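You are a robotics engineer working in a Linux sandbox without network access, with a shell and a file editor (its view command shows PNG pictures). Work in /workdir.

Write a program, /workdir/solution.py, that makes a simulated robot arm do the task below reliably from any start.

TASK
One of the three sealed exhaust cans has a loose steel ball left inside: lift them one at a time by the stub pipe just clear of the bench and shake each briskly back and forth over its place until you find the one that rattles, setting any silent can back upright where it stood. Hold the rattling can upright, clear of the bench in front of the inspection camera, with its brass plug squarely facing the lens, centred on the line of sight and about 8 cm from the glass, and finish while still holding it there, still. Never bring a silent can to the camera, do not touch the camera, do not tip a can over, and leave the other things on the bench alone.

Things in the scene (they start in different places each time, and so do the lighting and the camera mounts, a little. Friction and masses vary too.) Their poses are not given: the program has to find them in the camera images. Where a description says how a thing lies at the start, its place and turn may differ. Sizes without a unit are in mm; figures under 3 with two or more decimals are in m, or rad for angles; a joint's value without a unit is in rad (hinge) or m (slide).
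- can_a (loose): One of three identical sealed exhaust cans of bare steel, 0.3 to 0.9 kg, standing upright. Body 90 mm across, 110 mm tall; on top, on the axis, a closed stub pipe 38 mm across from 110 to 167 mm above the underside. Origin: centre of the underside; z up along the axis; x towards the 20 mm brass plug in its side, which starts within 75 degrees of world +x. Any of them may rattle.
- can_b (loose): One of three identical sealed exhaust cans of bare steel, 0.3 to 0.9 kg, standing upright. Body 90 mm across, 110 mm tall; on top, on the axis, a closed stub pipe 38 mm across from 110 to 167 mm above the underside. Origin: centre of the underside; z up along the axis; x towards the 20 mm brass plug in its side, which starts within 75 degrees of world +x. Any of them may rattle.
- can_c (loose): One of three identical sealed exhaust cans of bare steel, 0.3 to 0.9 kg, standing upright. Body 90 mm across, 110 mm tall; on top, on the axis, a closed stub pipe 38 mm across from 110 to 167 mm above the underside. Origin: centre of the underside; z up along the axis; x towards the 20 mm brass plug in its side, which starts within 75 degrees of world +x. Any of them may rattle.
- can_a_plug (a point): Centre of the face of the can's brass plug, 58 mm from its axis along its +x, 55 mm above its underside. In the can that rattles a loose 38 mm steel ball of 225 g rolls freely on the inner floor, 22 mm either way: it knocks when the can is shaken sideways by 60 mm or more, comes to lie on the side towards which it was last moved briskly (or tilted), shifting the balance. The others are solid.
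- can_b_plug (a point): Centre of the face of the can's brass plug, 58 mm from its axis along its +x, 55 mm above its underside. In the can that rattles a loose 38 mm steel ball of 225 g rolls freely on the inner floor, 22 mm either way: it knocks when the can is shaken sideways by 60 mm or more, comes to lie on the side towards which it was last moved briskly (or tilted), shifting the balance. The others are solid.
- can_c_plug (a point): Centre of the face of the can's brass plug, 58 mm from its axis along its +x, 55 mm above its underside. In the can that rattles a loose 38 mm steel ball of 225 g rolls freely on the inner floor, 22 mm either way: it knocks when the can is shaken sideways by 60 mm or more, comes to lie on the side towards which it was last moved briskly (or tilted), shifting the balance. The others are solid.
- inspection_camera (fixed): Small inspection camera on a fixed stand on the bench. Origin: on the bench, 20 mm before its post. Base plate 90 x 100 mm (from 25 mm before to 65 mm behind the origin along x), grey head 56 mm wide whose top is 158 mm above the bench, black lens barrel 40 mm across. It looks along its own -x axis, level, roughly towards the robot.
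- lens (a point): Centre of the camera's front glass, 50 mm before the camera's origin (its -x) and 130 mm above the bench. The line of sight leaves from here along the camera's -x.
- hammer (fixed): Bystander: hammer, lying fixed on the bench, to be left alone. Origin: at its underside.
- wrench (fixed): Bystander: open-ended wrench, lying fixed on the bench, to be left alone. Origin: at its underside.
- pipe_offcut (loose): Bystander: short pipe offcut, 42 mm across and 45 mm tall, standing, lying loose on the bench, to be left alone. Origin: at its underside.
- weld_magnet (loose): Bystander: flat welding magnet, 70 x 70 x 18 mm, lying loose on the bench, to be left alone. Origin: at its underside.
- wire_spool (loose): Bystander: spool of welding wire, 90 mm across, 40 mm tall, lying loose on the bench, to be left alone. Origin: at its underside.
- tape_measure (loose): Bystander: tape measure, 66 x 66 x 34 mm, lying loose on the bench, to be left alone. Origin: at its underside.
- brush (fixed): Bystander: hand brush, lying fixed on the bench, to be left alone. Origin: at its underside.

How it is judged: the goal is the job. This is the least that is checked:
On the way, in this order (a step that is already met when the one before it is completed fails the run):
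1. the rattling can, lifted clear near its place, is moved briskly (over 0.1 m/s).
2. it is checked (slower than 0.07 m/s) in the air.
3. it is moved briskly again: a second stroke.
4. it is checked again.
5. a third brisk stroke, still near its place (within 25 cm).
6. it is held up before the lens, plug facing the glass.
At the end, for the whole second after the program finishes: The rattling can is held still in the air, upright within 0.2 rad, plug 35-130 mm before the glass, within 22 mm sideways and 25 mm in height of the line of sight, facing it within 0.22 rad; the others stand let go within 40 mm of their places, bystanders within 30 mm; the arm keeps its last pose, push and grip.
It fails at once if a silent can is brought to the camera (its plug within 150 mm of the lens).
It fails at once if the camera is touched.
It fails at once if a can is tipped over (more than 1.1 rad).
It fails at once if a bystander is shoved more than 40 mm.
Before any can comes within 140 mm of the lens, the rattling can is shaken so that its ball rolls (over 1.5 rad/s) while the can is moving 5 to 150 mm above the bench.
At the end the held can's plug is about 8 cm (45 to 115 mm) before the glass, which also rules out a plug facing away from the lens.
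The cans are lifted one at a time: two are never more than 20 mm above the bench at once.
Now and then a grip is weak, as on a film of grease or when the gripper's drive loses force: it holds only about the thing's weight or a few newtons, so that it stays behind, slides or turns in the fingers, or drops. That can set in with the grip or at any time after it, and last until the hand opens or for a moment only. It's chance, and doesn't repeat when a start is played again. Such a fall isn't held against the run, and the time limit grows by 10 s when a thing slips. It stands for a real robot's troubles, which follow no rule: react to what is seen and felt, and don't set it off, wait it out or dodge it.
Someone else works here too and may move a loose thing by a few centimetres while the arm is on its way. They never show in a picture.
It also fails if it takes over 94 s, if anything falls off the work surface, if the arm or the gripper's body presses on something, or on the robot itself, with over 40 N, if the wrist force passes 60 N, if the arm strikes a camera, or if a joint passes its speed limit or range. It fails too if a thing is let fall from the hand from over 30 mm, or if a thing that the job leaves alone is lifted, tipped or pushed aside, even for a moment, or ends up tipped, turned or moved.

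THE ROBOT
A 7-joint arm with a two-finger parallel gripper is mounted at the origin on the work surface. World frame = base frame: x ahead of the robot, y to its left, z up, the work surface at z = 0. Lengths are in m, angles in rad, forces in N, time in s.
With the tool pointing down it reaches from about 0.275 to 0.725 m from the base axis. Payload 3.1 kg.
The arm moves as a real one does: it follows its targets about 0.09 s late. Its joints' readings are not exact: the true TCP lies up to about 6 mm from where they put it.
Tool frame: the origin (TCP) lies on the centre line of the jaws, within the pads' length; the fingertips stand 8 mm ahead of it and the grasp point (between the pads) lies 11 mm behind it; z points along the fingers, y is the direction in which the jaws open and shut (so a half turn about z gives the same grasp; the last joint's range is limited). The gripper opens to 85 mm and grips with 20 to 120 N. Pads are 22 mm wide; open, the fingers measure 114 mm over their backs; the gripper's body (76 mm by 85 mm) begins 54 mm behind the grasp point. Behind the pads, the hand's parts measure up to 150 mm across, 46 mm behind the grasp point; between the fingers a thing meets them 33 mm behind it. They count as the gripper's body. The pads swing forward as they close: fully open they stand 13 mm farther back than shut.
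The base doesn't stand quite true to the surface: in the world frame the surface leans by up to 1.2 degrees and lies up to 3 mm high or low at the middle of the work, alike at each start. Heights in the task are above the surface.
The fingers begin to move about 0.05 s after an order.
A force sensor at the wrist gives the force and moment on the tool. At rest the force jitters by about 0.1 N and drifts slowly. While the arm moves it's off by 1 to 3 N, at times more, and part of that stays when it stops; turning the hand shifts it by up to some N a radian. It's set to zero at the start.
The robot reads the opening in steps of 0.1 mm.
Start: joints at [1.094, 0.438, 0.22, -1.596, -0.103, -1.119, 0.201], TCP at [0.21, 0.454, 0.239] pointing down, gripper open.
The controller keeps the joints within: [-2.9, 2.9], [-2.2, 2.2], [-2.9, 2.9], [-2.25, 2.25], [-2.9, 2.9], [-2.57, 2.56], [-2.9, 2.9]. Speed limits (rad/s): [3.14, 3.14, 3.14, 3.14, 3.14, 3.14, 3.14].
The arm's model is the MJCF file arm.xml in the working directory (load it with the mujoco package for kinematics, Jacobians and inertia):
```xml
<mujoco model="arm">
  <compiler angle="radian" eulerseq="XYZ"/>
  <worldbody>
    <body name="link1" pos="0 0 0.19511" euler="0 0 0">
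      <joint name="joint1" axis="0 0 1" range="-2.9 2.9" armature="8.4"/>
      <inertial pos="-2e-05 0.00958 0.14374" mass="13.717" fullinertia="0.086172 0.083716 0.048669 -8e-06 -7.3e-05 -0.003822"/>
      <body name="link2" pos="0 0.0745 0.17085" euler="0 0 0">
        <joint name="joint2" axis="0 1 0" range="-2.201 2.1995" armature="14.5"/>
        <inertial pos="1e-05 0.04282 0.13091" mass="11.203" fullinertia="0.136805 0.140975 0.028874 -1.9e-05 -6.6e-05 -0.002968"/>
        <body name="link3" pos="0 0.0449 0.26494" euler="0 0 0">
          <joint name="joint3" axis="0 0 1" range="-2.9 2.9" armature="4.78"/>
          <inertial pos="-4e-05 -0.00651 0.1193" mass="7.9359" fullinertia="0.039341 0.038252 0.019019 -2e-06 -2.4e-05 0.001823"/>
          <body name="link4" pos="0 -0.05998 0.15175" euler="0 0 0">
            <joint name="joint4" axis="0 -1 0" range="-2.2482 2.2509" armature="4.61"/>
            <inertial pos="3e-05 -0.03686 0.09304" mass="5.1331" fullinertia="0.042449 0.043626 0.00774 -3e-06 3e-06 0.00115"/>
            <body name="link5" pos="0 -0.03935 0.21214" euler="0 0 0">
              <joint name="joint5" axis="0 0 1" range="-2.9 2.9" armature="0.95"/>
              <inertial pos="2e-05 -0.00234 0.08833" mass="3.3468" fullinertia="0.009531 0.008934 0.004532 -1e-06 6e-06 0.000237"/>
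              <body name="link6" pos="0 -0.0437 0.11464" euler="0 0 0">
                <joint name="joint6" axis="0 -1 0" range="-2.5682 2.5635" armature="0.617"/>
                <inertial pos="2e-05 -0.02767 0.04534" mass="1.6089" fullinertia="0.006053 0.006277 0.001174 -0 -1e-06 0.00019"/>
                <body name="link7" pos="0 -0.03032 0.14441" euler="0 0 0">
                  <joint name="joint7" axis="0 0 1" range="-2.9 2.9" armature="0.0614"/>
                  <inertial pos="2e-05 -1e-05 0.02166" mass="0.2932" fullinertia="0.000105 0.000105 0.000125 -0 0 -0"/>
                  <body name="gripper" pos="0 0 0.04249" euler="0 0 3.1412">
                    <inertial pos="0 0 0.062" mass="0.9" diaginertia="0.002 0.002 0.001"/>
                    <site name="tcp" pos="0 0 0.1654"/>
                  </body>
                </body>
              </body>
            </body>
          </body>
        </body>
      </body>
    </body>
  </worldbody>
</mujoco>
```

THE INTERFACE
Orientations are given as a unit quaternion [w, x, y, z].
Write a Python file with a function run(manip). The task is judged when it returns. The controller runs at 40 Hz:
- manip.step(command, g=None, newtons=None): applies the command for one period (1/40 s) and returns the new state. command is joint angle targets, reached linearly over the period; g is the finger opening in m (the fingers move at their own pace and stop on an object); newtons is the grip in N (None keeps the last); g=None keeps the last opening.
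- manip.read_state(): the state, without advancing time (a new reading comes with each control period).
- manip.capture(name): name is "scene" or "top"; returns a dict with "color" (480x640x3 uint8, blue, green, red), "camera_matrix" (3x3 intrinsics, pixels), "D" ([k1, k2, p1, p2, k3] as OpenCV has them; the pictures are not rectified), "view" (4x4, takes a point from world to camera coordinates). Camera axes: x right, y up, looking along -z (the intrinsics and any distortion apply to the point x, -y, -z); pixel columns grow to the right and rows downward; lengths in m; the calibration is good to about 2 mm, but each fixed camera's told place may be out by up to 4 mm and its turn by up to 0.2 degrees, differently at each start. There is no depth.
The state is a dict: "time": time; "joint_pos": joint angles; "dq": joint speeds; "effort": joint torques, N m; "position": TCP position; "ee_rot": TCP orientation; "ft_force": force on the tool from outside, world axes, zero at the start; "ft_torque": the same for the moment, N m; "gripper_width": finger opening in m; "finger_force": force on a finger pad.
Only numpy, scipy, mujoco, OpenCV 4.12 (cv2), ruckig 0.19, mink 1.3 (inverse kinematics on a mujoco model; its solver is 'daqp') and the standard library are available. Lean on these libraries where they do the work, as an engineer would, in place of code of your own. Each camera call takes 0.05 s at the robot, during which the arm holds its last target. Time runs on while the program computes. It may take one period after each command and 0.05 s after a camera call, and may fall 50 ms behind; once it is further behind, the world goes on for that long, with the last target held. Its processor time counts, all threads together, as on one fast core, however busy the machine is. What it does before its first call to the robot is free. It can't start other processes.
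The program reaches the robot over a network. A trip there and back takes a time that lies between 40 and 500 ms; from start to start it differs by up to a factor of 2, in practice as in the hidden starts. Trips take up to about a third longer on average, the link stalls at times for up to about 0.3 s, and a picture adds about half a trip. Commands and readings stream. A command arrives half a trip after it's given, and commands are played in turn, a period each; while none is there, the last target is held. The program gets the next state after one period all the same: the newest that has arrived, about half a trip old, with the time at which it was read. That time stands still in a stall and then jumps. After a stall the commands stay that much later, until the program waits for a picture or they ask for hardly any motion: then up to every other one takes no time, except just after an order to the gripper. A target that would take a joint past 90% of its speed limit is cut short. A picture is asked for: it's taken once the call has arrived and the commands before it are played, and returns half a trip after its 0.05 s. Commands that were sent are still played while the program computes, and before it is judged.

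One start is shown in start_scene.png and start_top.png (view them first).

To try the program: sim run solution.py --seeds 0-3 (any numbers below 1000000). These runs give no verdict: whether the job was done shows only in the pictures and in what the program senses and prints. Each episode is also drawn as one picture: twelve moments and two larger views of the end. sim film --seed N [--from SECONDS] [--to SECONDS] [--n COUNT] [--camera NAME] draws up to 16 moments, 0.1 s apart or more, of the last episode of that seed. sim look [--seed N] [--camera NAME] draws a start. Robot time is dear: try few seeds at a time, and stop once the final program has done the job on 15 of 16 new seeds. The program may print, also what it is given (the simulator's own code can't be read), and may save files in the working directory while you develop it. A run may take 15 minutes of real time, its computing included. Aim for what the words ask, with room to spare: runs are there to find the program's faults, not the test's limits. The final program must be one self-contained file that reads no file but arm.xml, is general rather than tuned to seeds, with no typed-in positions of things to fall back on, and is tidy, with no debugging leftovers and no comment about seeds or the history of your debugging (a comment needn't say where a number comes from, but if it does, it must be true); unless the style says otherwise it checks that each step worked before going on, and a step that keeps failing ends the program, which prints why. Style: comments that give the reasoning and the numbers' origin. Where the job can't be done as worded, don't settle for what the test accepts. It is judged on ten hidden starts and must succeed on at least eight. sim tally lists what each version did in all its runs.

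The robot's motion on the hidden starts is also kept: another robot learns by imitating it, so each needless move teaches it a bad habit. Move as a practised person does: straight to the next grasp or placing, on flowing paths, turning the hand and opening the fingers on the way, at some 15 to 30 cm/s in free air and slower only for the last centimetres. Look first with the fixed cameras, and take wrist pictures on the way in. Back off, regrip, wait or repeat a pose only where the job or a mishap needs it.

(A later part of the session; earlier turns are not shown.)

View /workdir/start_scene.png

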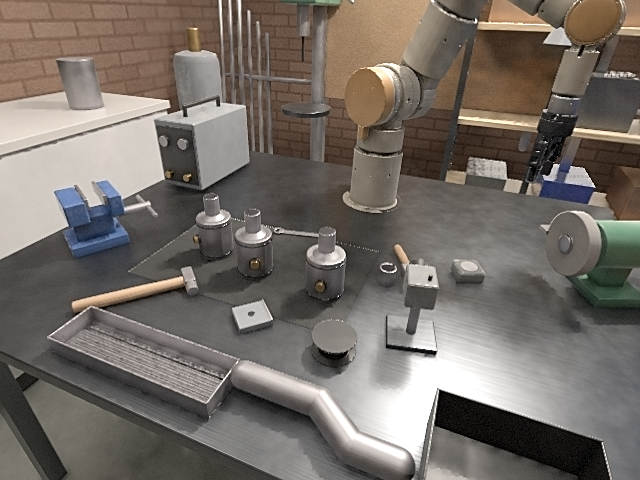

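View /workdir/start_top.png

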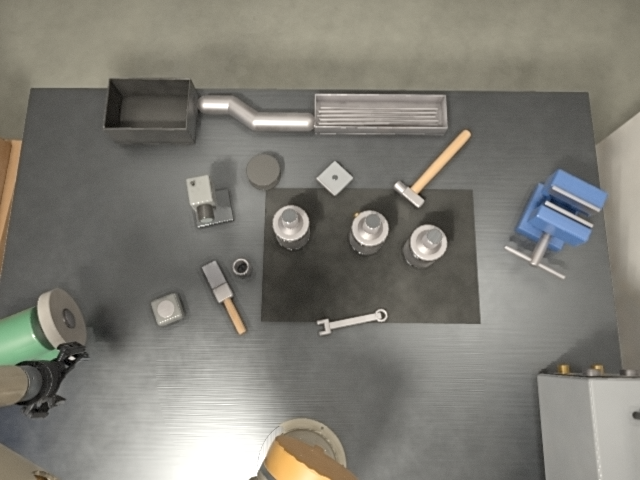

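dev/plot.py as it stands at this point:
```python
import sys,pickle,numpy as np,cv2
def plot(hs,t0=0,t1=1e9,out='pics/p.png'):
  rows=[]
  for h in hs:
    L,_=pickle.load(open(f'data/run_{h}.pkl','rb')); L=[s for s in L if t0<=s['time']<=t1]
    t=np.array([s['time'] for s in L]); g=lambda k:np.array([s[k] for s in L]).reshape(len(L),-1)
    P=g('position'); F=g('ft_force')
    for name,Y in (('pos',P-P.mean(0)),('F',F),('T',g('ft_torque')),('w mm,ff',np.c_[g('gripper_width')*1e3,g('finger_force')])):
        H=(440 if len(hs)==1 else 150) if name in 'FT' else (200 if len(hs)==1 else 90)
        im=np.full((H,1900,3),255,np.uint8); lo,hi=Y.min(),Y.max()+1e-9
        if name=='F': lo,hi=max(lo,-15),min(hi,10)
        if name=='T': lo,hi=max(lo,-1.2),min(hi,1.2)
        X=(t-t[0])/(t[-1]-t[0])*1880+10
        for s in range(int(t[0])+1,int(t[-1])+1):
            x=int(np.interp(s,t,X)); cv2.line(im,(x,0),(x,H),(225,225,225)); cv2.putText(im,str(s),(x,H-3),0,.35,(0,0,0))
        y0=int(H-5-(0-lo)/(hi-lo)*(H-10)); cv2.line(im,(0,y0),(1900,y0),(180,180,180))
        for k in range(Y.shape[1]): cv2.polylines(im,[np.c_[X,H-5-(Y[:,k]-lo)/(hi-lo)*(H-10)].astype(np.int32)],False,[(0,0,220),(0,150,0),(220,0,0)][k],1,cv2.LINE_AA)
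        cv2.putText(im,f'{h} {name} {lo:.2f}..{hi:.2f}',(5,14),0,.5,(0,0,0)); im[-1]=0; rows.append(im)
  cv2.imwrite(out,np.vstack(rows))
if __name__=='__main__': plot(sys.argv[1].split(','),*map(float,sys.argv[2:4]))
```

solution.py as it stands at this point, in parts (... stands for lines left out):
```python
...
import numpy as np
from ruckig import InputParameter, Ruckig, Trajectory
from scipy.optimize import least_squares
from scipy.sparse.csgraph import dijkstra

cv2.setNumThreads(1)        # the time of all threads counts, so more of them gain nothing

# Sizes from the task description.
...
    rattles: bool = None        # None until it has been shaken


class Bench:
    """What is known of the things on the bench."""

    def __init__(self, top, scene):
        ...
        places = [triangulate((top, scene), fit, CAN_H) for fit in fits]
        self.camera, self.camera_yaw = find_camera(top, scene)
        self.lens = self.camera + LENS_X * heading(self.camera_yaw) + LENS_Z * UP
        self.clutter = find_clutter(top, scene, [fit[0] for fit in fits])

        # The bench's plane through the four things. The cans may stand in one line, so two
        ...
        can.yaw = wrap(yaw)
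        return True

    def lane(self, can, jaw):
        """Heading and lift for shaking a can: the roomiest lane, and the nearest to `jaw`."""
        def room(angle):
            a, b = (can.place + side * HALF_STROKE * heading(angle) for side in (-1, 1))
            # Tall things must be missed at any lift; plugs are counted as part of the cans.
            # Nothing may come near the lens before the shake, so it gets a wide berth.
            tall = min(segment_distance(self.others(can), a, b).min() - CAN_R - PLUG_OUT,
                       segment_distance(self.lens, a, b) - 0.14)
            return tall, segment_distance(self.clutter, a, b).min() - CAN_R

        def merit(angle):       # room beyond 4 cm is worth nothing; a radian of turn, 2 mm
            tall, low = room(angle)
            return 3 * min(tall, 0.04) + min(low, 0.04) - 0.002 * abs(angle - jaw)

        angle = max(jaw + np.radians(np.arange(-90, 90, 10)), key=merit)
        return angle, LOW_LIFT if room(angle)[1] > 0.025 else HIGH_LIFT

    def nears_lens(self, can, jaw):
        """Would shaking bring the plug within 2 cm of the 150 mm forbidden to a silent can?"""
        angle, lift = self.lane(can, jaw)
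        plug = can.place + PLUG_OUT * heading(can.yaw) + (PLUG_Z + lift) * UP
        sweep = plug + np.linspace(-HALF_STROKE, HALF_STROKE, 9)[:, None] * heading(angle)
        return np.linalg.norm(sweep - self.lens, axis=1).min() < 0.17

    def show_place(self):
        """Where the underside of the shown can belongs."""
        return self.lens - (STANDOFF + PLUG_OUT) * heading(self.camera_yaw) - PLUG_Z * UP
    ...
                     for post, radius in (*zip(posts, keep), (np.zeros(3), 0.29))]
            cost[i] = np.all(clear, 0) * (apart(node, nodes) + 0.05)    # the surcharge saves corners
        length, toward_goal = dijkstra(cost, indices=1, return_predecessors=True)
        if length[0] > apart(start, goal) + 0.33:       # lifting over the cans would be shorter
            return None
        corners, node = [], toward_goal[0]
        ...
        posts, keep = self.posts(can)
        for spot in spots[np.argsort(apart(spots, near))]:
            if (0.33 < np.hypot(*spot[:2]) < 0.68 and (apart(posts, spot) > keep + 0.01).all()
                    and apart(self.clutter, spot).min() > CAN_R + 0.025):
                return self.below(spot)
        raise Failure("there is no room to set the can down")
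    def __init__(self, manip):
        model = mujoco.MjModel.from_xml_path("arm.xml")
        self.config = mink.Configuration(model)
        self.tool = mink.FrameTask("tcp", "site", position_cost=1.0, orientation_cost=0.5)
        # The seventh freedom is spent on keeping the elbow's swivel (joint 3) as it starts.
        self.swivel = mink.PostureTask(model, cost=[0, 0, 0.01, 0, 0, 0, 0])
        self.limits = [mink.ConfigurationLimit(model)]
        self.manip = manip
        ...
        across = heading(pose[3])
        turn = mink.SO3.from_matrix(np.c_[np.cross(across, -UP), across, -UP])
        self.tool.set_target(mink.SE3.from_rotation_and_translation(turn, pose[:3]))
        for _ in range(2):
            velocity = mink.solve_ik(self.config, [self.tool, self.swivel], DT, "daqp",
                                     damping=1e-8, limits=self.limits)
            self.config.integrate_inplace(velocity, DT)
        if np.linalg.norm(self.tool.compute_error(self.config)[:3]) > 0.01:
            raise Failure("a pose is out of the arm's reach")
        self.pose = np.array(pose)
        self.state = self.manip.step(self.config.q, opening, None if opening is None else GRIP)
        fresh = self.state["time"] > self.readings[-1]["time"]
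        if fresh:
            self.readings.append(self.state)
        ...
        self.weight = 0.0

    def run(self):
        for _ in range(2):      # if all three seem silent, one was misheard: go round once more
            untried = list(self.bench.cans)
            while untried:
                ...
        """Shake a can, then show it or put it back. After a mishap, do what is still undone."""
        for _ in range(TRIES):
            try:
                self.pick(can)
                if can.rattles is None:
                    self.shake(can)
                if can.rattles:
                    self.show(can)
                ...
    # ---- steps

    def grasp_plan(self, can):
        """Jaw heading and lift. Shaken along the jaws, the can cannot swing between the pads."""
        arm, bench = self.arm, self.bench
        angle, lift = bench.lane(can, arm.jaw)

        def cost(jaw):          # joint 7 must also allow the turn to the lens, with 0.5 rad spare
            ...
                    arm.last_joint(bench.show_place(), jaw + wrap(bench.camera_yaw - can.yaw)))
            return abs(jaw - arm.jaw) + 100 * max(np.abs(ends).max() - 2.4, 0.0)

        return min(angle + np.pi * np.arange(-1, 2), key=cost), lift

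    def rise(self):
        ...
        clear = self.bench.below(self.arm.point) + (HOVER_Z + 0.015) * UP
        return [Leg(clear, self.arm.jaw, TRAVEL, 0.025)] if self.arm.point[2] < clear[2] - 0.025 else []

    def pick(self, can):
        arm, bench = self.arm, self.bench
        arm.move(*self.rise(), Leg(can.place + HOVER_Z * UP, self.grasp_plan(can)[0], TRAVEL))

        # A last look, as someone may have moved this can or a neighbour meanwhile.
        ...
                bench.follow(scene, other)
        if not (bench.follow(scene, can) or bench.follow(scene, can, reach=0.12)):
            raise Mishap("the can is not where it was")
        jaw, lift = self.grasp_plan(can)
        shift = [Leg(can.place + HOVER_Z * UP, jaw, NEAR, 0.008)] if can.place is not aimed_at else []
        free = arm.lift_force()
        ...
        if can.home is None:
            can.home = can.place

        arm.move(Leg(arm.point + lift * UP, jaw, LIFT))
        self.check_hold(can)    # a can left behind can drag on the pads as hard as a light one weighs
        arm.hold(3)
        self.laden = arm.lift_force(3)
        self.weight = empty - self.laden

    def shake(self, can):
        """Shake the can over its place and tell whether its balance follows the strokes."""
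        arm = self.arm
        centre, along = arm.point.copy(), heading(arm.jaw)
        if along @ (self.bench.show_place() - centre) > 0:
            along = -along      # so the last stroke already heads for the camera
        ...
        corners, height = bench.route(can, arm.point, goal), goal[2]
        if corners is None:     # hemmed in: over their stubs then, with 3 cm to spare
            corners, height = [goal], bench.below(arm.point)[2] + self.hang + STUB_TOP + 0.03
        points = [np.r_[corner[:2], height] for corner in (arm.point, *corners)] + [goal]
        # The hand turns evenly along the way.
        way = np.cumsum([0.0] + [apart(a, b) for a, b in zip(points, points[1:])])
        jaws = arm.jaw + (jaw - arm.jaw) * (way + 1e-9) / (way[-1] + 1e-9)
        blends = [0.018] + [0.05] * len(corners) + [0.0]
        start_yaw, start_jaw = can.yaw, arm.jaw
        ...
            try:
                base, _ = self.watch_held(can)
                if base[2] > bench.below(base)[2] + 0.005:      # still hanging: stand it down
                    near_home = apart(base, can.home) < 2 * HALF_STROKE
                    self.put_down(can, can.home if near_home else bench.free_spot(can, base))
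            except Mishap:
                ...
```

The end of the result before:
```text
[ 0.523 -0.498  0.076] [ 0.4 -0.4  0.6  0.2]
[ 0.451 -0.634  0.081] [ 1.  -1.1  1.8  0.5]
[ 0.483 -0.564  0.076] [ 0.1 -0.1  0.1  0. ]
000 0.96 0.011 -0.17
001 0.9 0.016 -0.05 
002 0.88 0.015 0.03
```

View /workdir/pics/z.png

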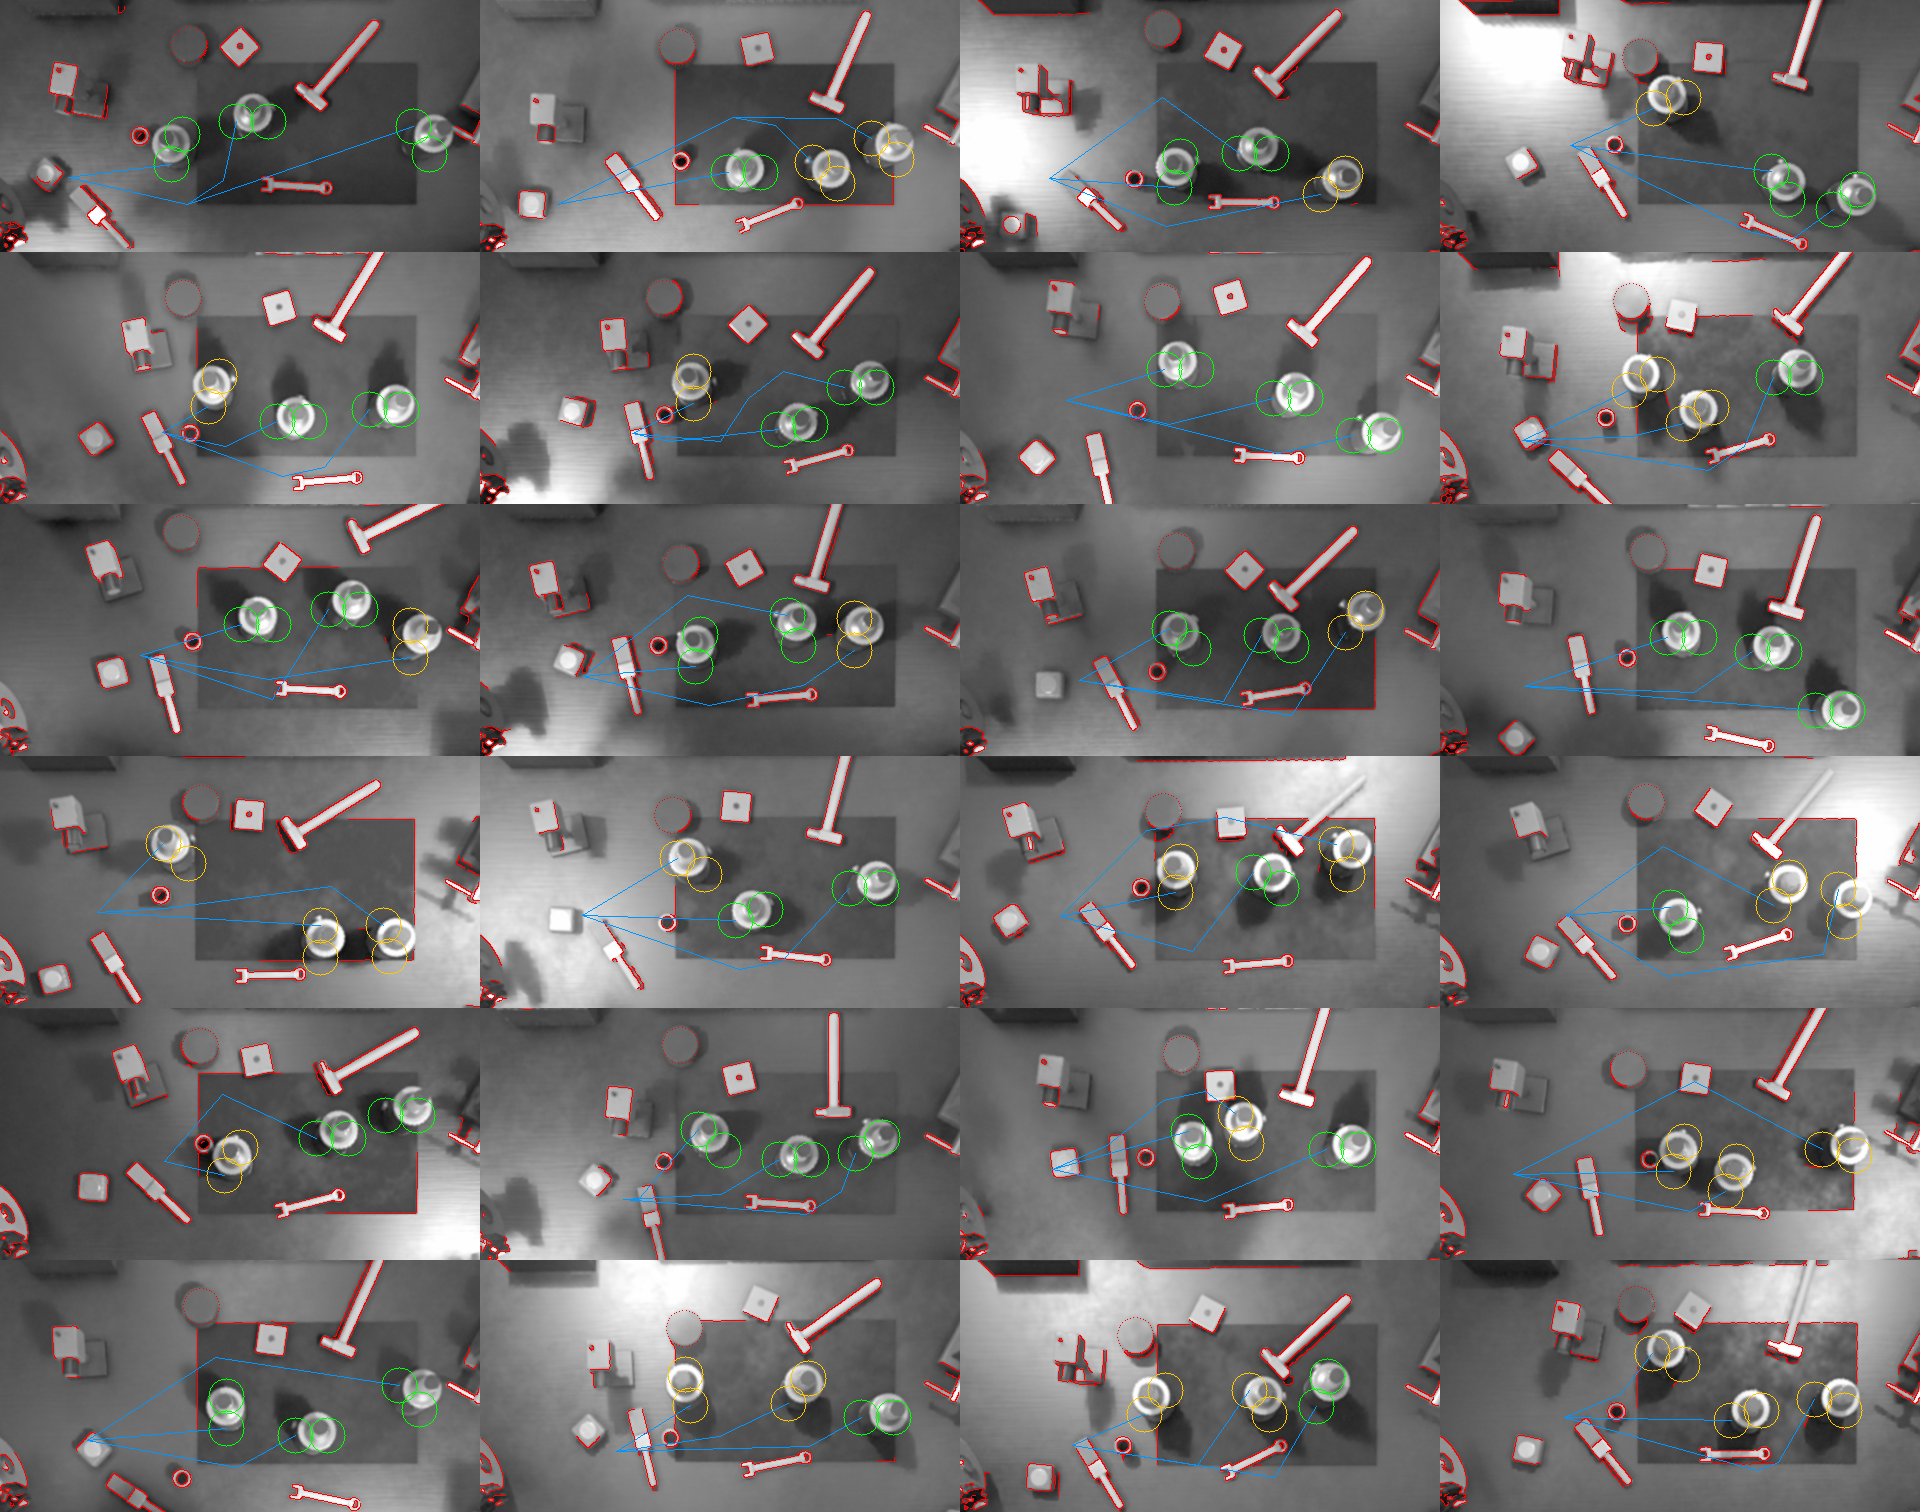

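```bash
cd /workdir; python - <<'E'
s=open('/workdir/solution.py').read()
def rep(a,b):
    global s
    assert s.count(a)==1,a
    s=s.replace(a,b)
old=s[s.index("    def lane(self, can, jaw):"):s.index("    def show_place")]
rep(old,'''    def lane(self, can, jaw):
        """Where to shake a can: the roomiest lane over its place, headed about like `jaw`."""
        options = []
        for angle in jaw + np.radians(np.arange(-90, 90, 10)):
            for offset in (0.0, -0.03, 0.03):
                spots = can.place + (offset + np.linspace(-HALF_STROKE, HALF_STROKE, 5))[:, None] * heading(angle)
                # A higher lift is no help against the other cans (plug included), the lens,
                # which no can may near yet, or the end of the reach, where the elbow races.
                hard = np.min([*(apart(spots, other) - CAN_R - PLUG_OUT for other in self.others(can)),
                               apart(spots, self.lens) - 0.14, 0.70 - apart(spots, np.zeros(2))], 0)
                low = self.clutter.query(spots[:, :2])[0] - CAN_R
                # Room beyond 4 cm is worth nothing. Turning and shifting cost a little.
                room = 3 * np.minimum(hard, 0.04) + np.minimum(low, 0.04)
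                merit = room.min() + room.mean() - 0.004 * abs(angle - jaw) - 0.3 * abs(offset)
                options.append((merit, Lane(angle, spots, LOW_LIFT if low.min() > 0.025 else HIGH_LIFT)))
        return max(options, key=lambda option: option[0])[1]

    def nears_lens(self, can, jaw):
        """Would shaking bring the plug within 2 cm of the 150 mm forbidden to a silent can?"""
        lane = self.lane(can, jaw)
        plug = lane.spots + PLUG_OUT * heading(can.yaw) + (PLUG_Z + lane.lift) * UP
        return np.linalg.norm(plug - self.lens, axis=1).min() < 0.17

''')
rep('''class Bench:
''','''# A heading, the spots of the bench passed over from end to end, and the height above them.
Lane = namedtuple("Lane", "angle spots lift")


class Bench:
''')
rep("from scipy.sparse.csgraph import dijkstra\n","from scipy.sparse.csgraph import dijkstra\nfrom scipy.spatial import KDTree\n")
rep("self.clutter = find_clutter(top, scene, [fit[0] for fit in fits])","self.clutter = KDTree(find_clutter(top, scene, [fit[0] for fit in fits])[:, :2])")
rep("apart(self.clutter, spot).min() > CAN_R","self.clutter.query(spot[:2])[0] > CAN_R")
rep("+ 0.33:       # lifting over the cans would be shorter","+ 0.40:       # lifting over the cans adds about 0.3 m")
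rep('''        self.tool = mink.FrameTask("tcp", "site", position_cost=1.0, orientation_cost=0.5)
''','''        # The elbow is kept from straightening out. At the very end of the reach the hand
        # leans a little instead, since its direction weighs less than its place.
        model.jnt_range[3, 1] = -0.35
        self.tool = mink.FrameTask("tcp", "site", position_cost=1.0, orientation_cost=0.1)
''')
rep("cost=[0, 0, 0.01, 0, 0, 0, 0]","cost=[0, 0, 0.005, 0, 0, 0, 0]")
rep('''        for _ in range(2):
            velocity''','''        before = self.config.q
        for _ in range(2):
            velocity''')
rep('''        self.state = self.manip.step(self.config.q, opening, None if opening is None else GRIP)
''','''        periods = 1 + int(np.abs(self.config.q - before).max() / (JOINT_SPEED * DT))
        for target in np.linspace(before, self.config.q, periods + 1)[1:]:
            self.state = self.manip.step(target, opening, None if opening is None else GRIP)
''')
rep('''
UP = np''','''JOINT_SPEED = 2.4                # a quarter below the limit; a faster step is given more periods

UP = np''')
rep('''"""Jaw heading and lift. Shaken along the jaws, the can cannot swing between the pads."""''','''"""Jaw heading and lane. Shaken along the jaws, the can cannot swing between the pads."""''')
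rep("angle, lift = bench.lane(can, arm.jaw)","lane = bench.lane(can, arm.jaw)")
rep("return min(angle + np.pi * np.arange(-1, 2), key=cost), lift","return min(lane.angle + np.pi * np.arange(-1, 2), key=cost), lane")
rep("jaw, lift = self.grasp_plan(can)","jaw, lane = self.grasp_plan(can)")
rep("arm.point + lift * UP","arm.point + lane.lift * UP")
rep('''    def pick(self, can):
''','''    def pick(self, can):
        """Take a can by its stub and lift it. Returns the lane in which it may be shaken."""
''')
rep('''        self.weight = empty - self.laden
''','''        self.weight = empty - self.laden
        return lane
''')
rep("                self.pick(can)\n","                lane = self.pick(can)\n")
rep("self.shake(can)","self.shake(can, lane)")
rep("def shake(self, can):","def shake(self, can, lane):")
rep("centre, along = arm.point.copy(), heading(arm.jaw)","centre, along = np.r_[lane.spots.mean(0)[:2], arm.point[2]], heading(arm.jaw)")
rep('''        points = [np.r_[corner[:2], height] for corner in (arm.point, *corners)] + [goal]
''','''        points = [np.r_[corner[:2], height] for corner in (arm.point, *corners)] + [goal]
        if height > goal[2]:    # that high, the upright hand reaches only 0.65 m
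            points[0][:2] *= min(1.0, 0.65 / np.hypot(*points[0][:2]))
''')
rep("apart(base, can.home) < 2 * HALF_STROKE","apart(base, can.home) < 0.09")
open('/workdir/solution.py','w').write(s)
E
cat > dev/go.sh <<'E'
#!/bin/bash
cd /workdir; cat solution.py dev/rec.py > dev/logged.py; sim run dev/logged.py --seeds $1
E
chmod +x dev/go.sh; dev/go.sh 0-3
```

```text
seed 0: ran (21.53 s, 0.44 s of it while the program computed)
  peaks (forces smoothed over 0.04 s; joint_speed as a share of its limit): {'wrist_N': 16.87, 'joint_speed': 0.45}
  printed:
    7.5 s: the can at (0.47, 0.16) is silent: its balance shifts by 0.005 N m
    15.7 s: the can at (0.55, -0.03) rattles: its balance shifts by 0.077 N m
    20.2 s: holding the rattling can before the lens
    log 9e4d82
seed 1: ran (12.89 s, 0.57 s of it while the program computed)
  peaks (forces smoothed over 0.04 s; joint_speed as a share of its limit): {'wrist_N': 10.72, 'joint_speed': 0.31}
  printed:
    8.3 s: the can at (0.42, -0.06) rattles: its balance shifts by 0.096 N m
    11.5 s: holding the rattling can before the lens
    log 1cfa72
seed 2: ran (21.89 s, 0.46 s of it while the program computed)
  peaks (forces smoothed over 0.04 s; joint_speed as a share of its limit): {'wrist_N': 28.27, 'joint_speed': 0.38}
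  printed:
    7.8 s: the can at (0.42, 0.05) is silent: its balance shifts by -0.003 N m
    16.0 s: the can at (0.46, -0.14) rattles: its balance shifts by 0.101 N m
    20.5 s: holding the rattling can before the lens
    log 898676
seed 3: ran (53.93 s, 0.55 s of it while the program computed)
  peaks (forces smoothed over 0.04 s; joint_speed as a share of its limit): {'wrist_N': 20.32, 'joint_speed': 0.58}; upsets: ['can_a was moved 25 mm at 12.1 s']
  printed:
    8.4 s: the can at (0.59, 0.03) is silent: its balance shifts by -0.060 N m
    17.2 s: the can at (0.39, -0.25) is silent: its balance shifts by -0.008 N m
    25.4 s: the can at (0.34, -0.40) is silent: its balance shifts by 0.001 N m
    32.9 s: the can at (0.34, -0.40) is silent: its balance shifts by 0.011 N m
    42.0 s: the can at (0.39, -0.25) is silent: its balance shifts by 0.024 N m
    51.1 s: the can at (0.59, 0.03) is silent: its balance shifts by 0.014 N m
    Stopped: none of the cans rattles
    log bbf8dc
seed 0 drawn, picture: /workdir/pics/film_31_0.png
seed 1 drawn, picture: /workdir/pics/film_31_1.png
seed 2 drawn, picture: /workdir/pics/film_31_2.png
seed 3 drawn, picture: /workdir/pics/film_31_3.png
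4 run
```

View /workdir/pics/film_31_0.png

```bash
cd /workdir; python dev/plot.py bbf8dc 0 11; cp pics/p.png pics/p1.png; python dev/plot.py bbf8dc 43 53
```

View /workdir/pics/p1.png

View /workdir/pics/p.png

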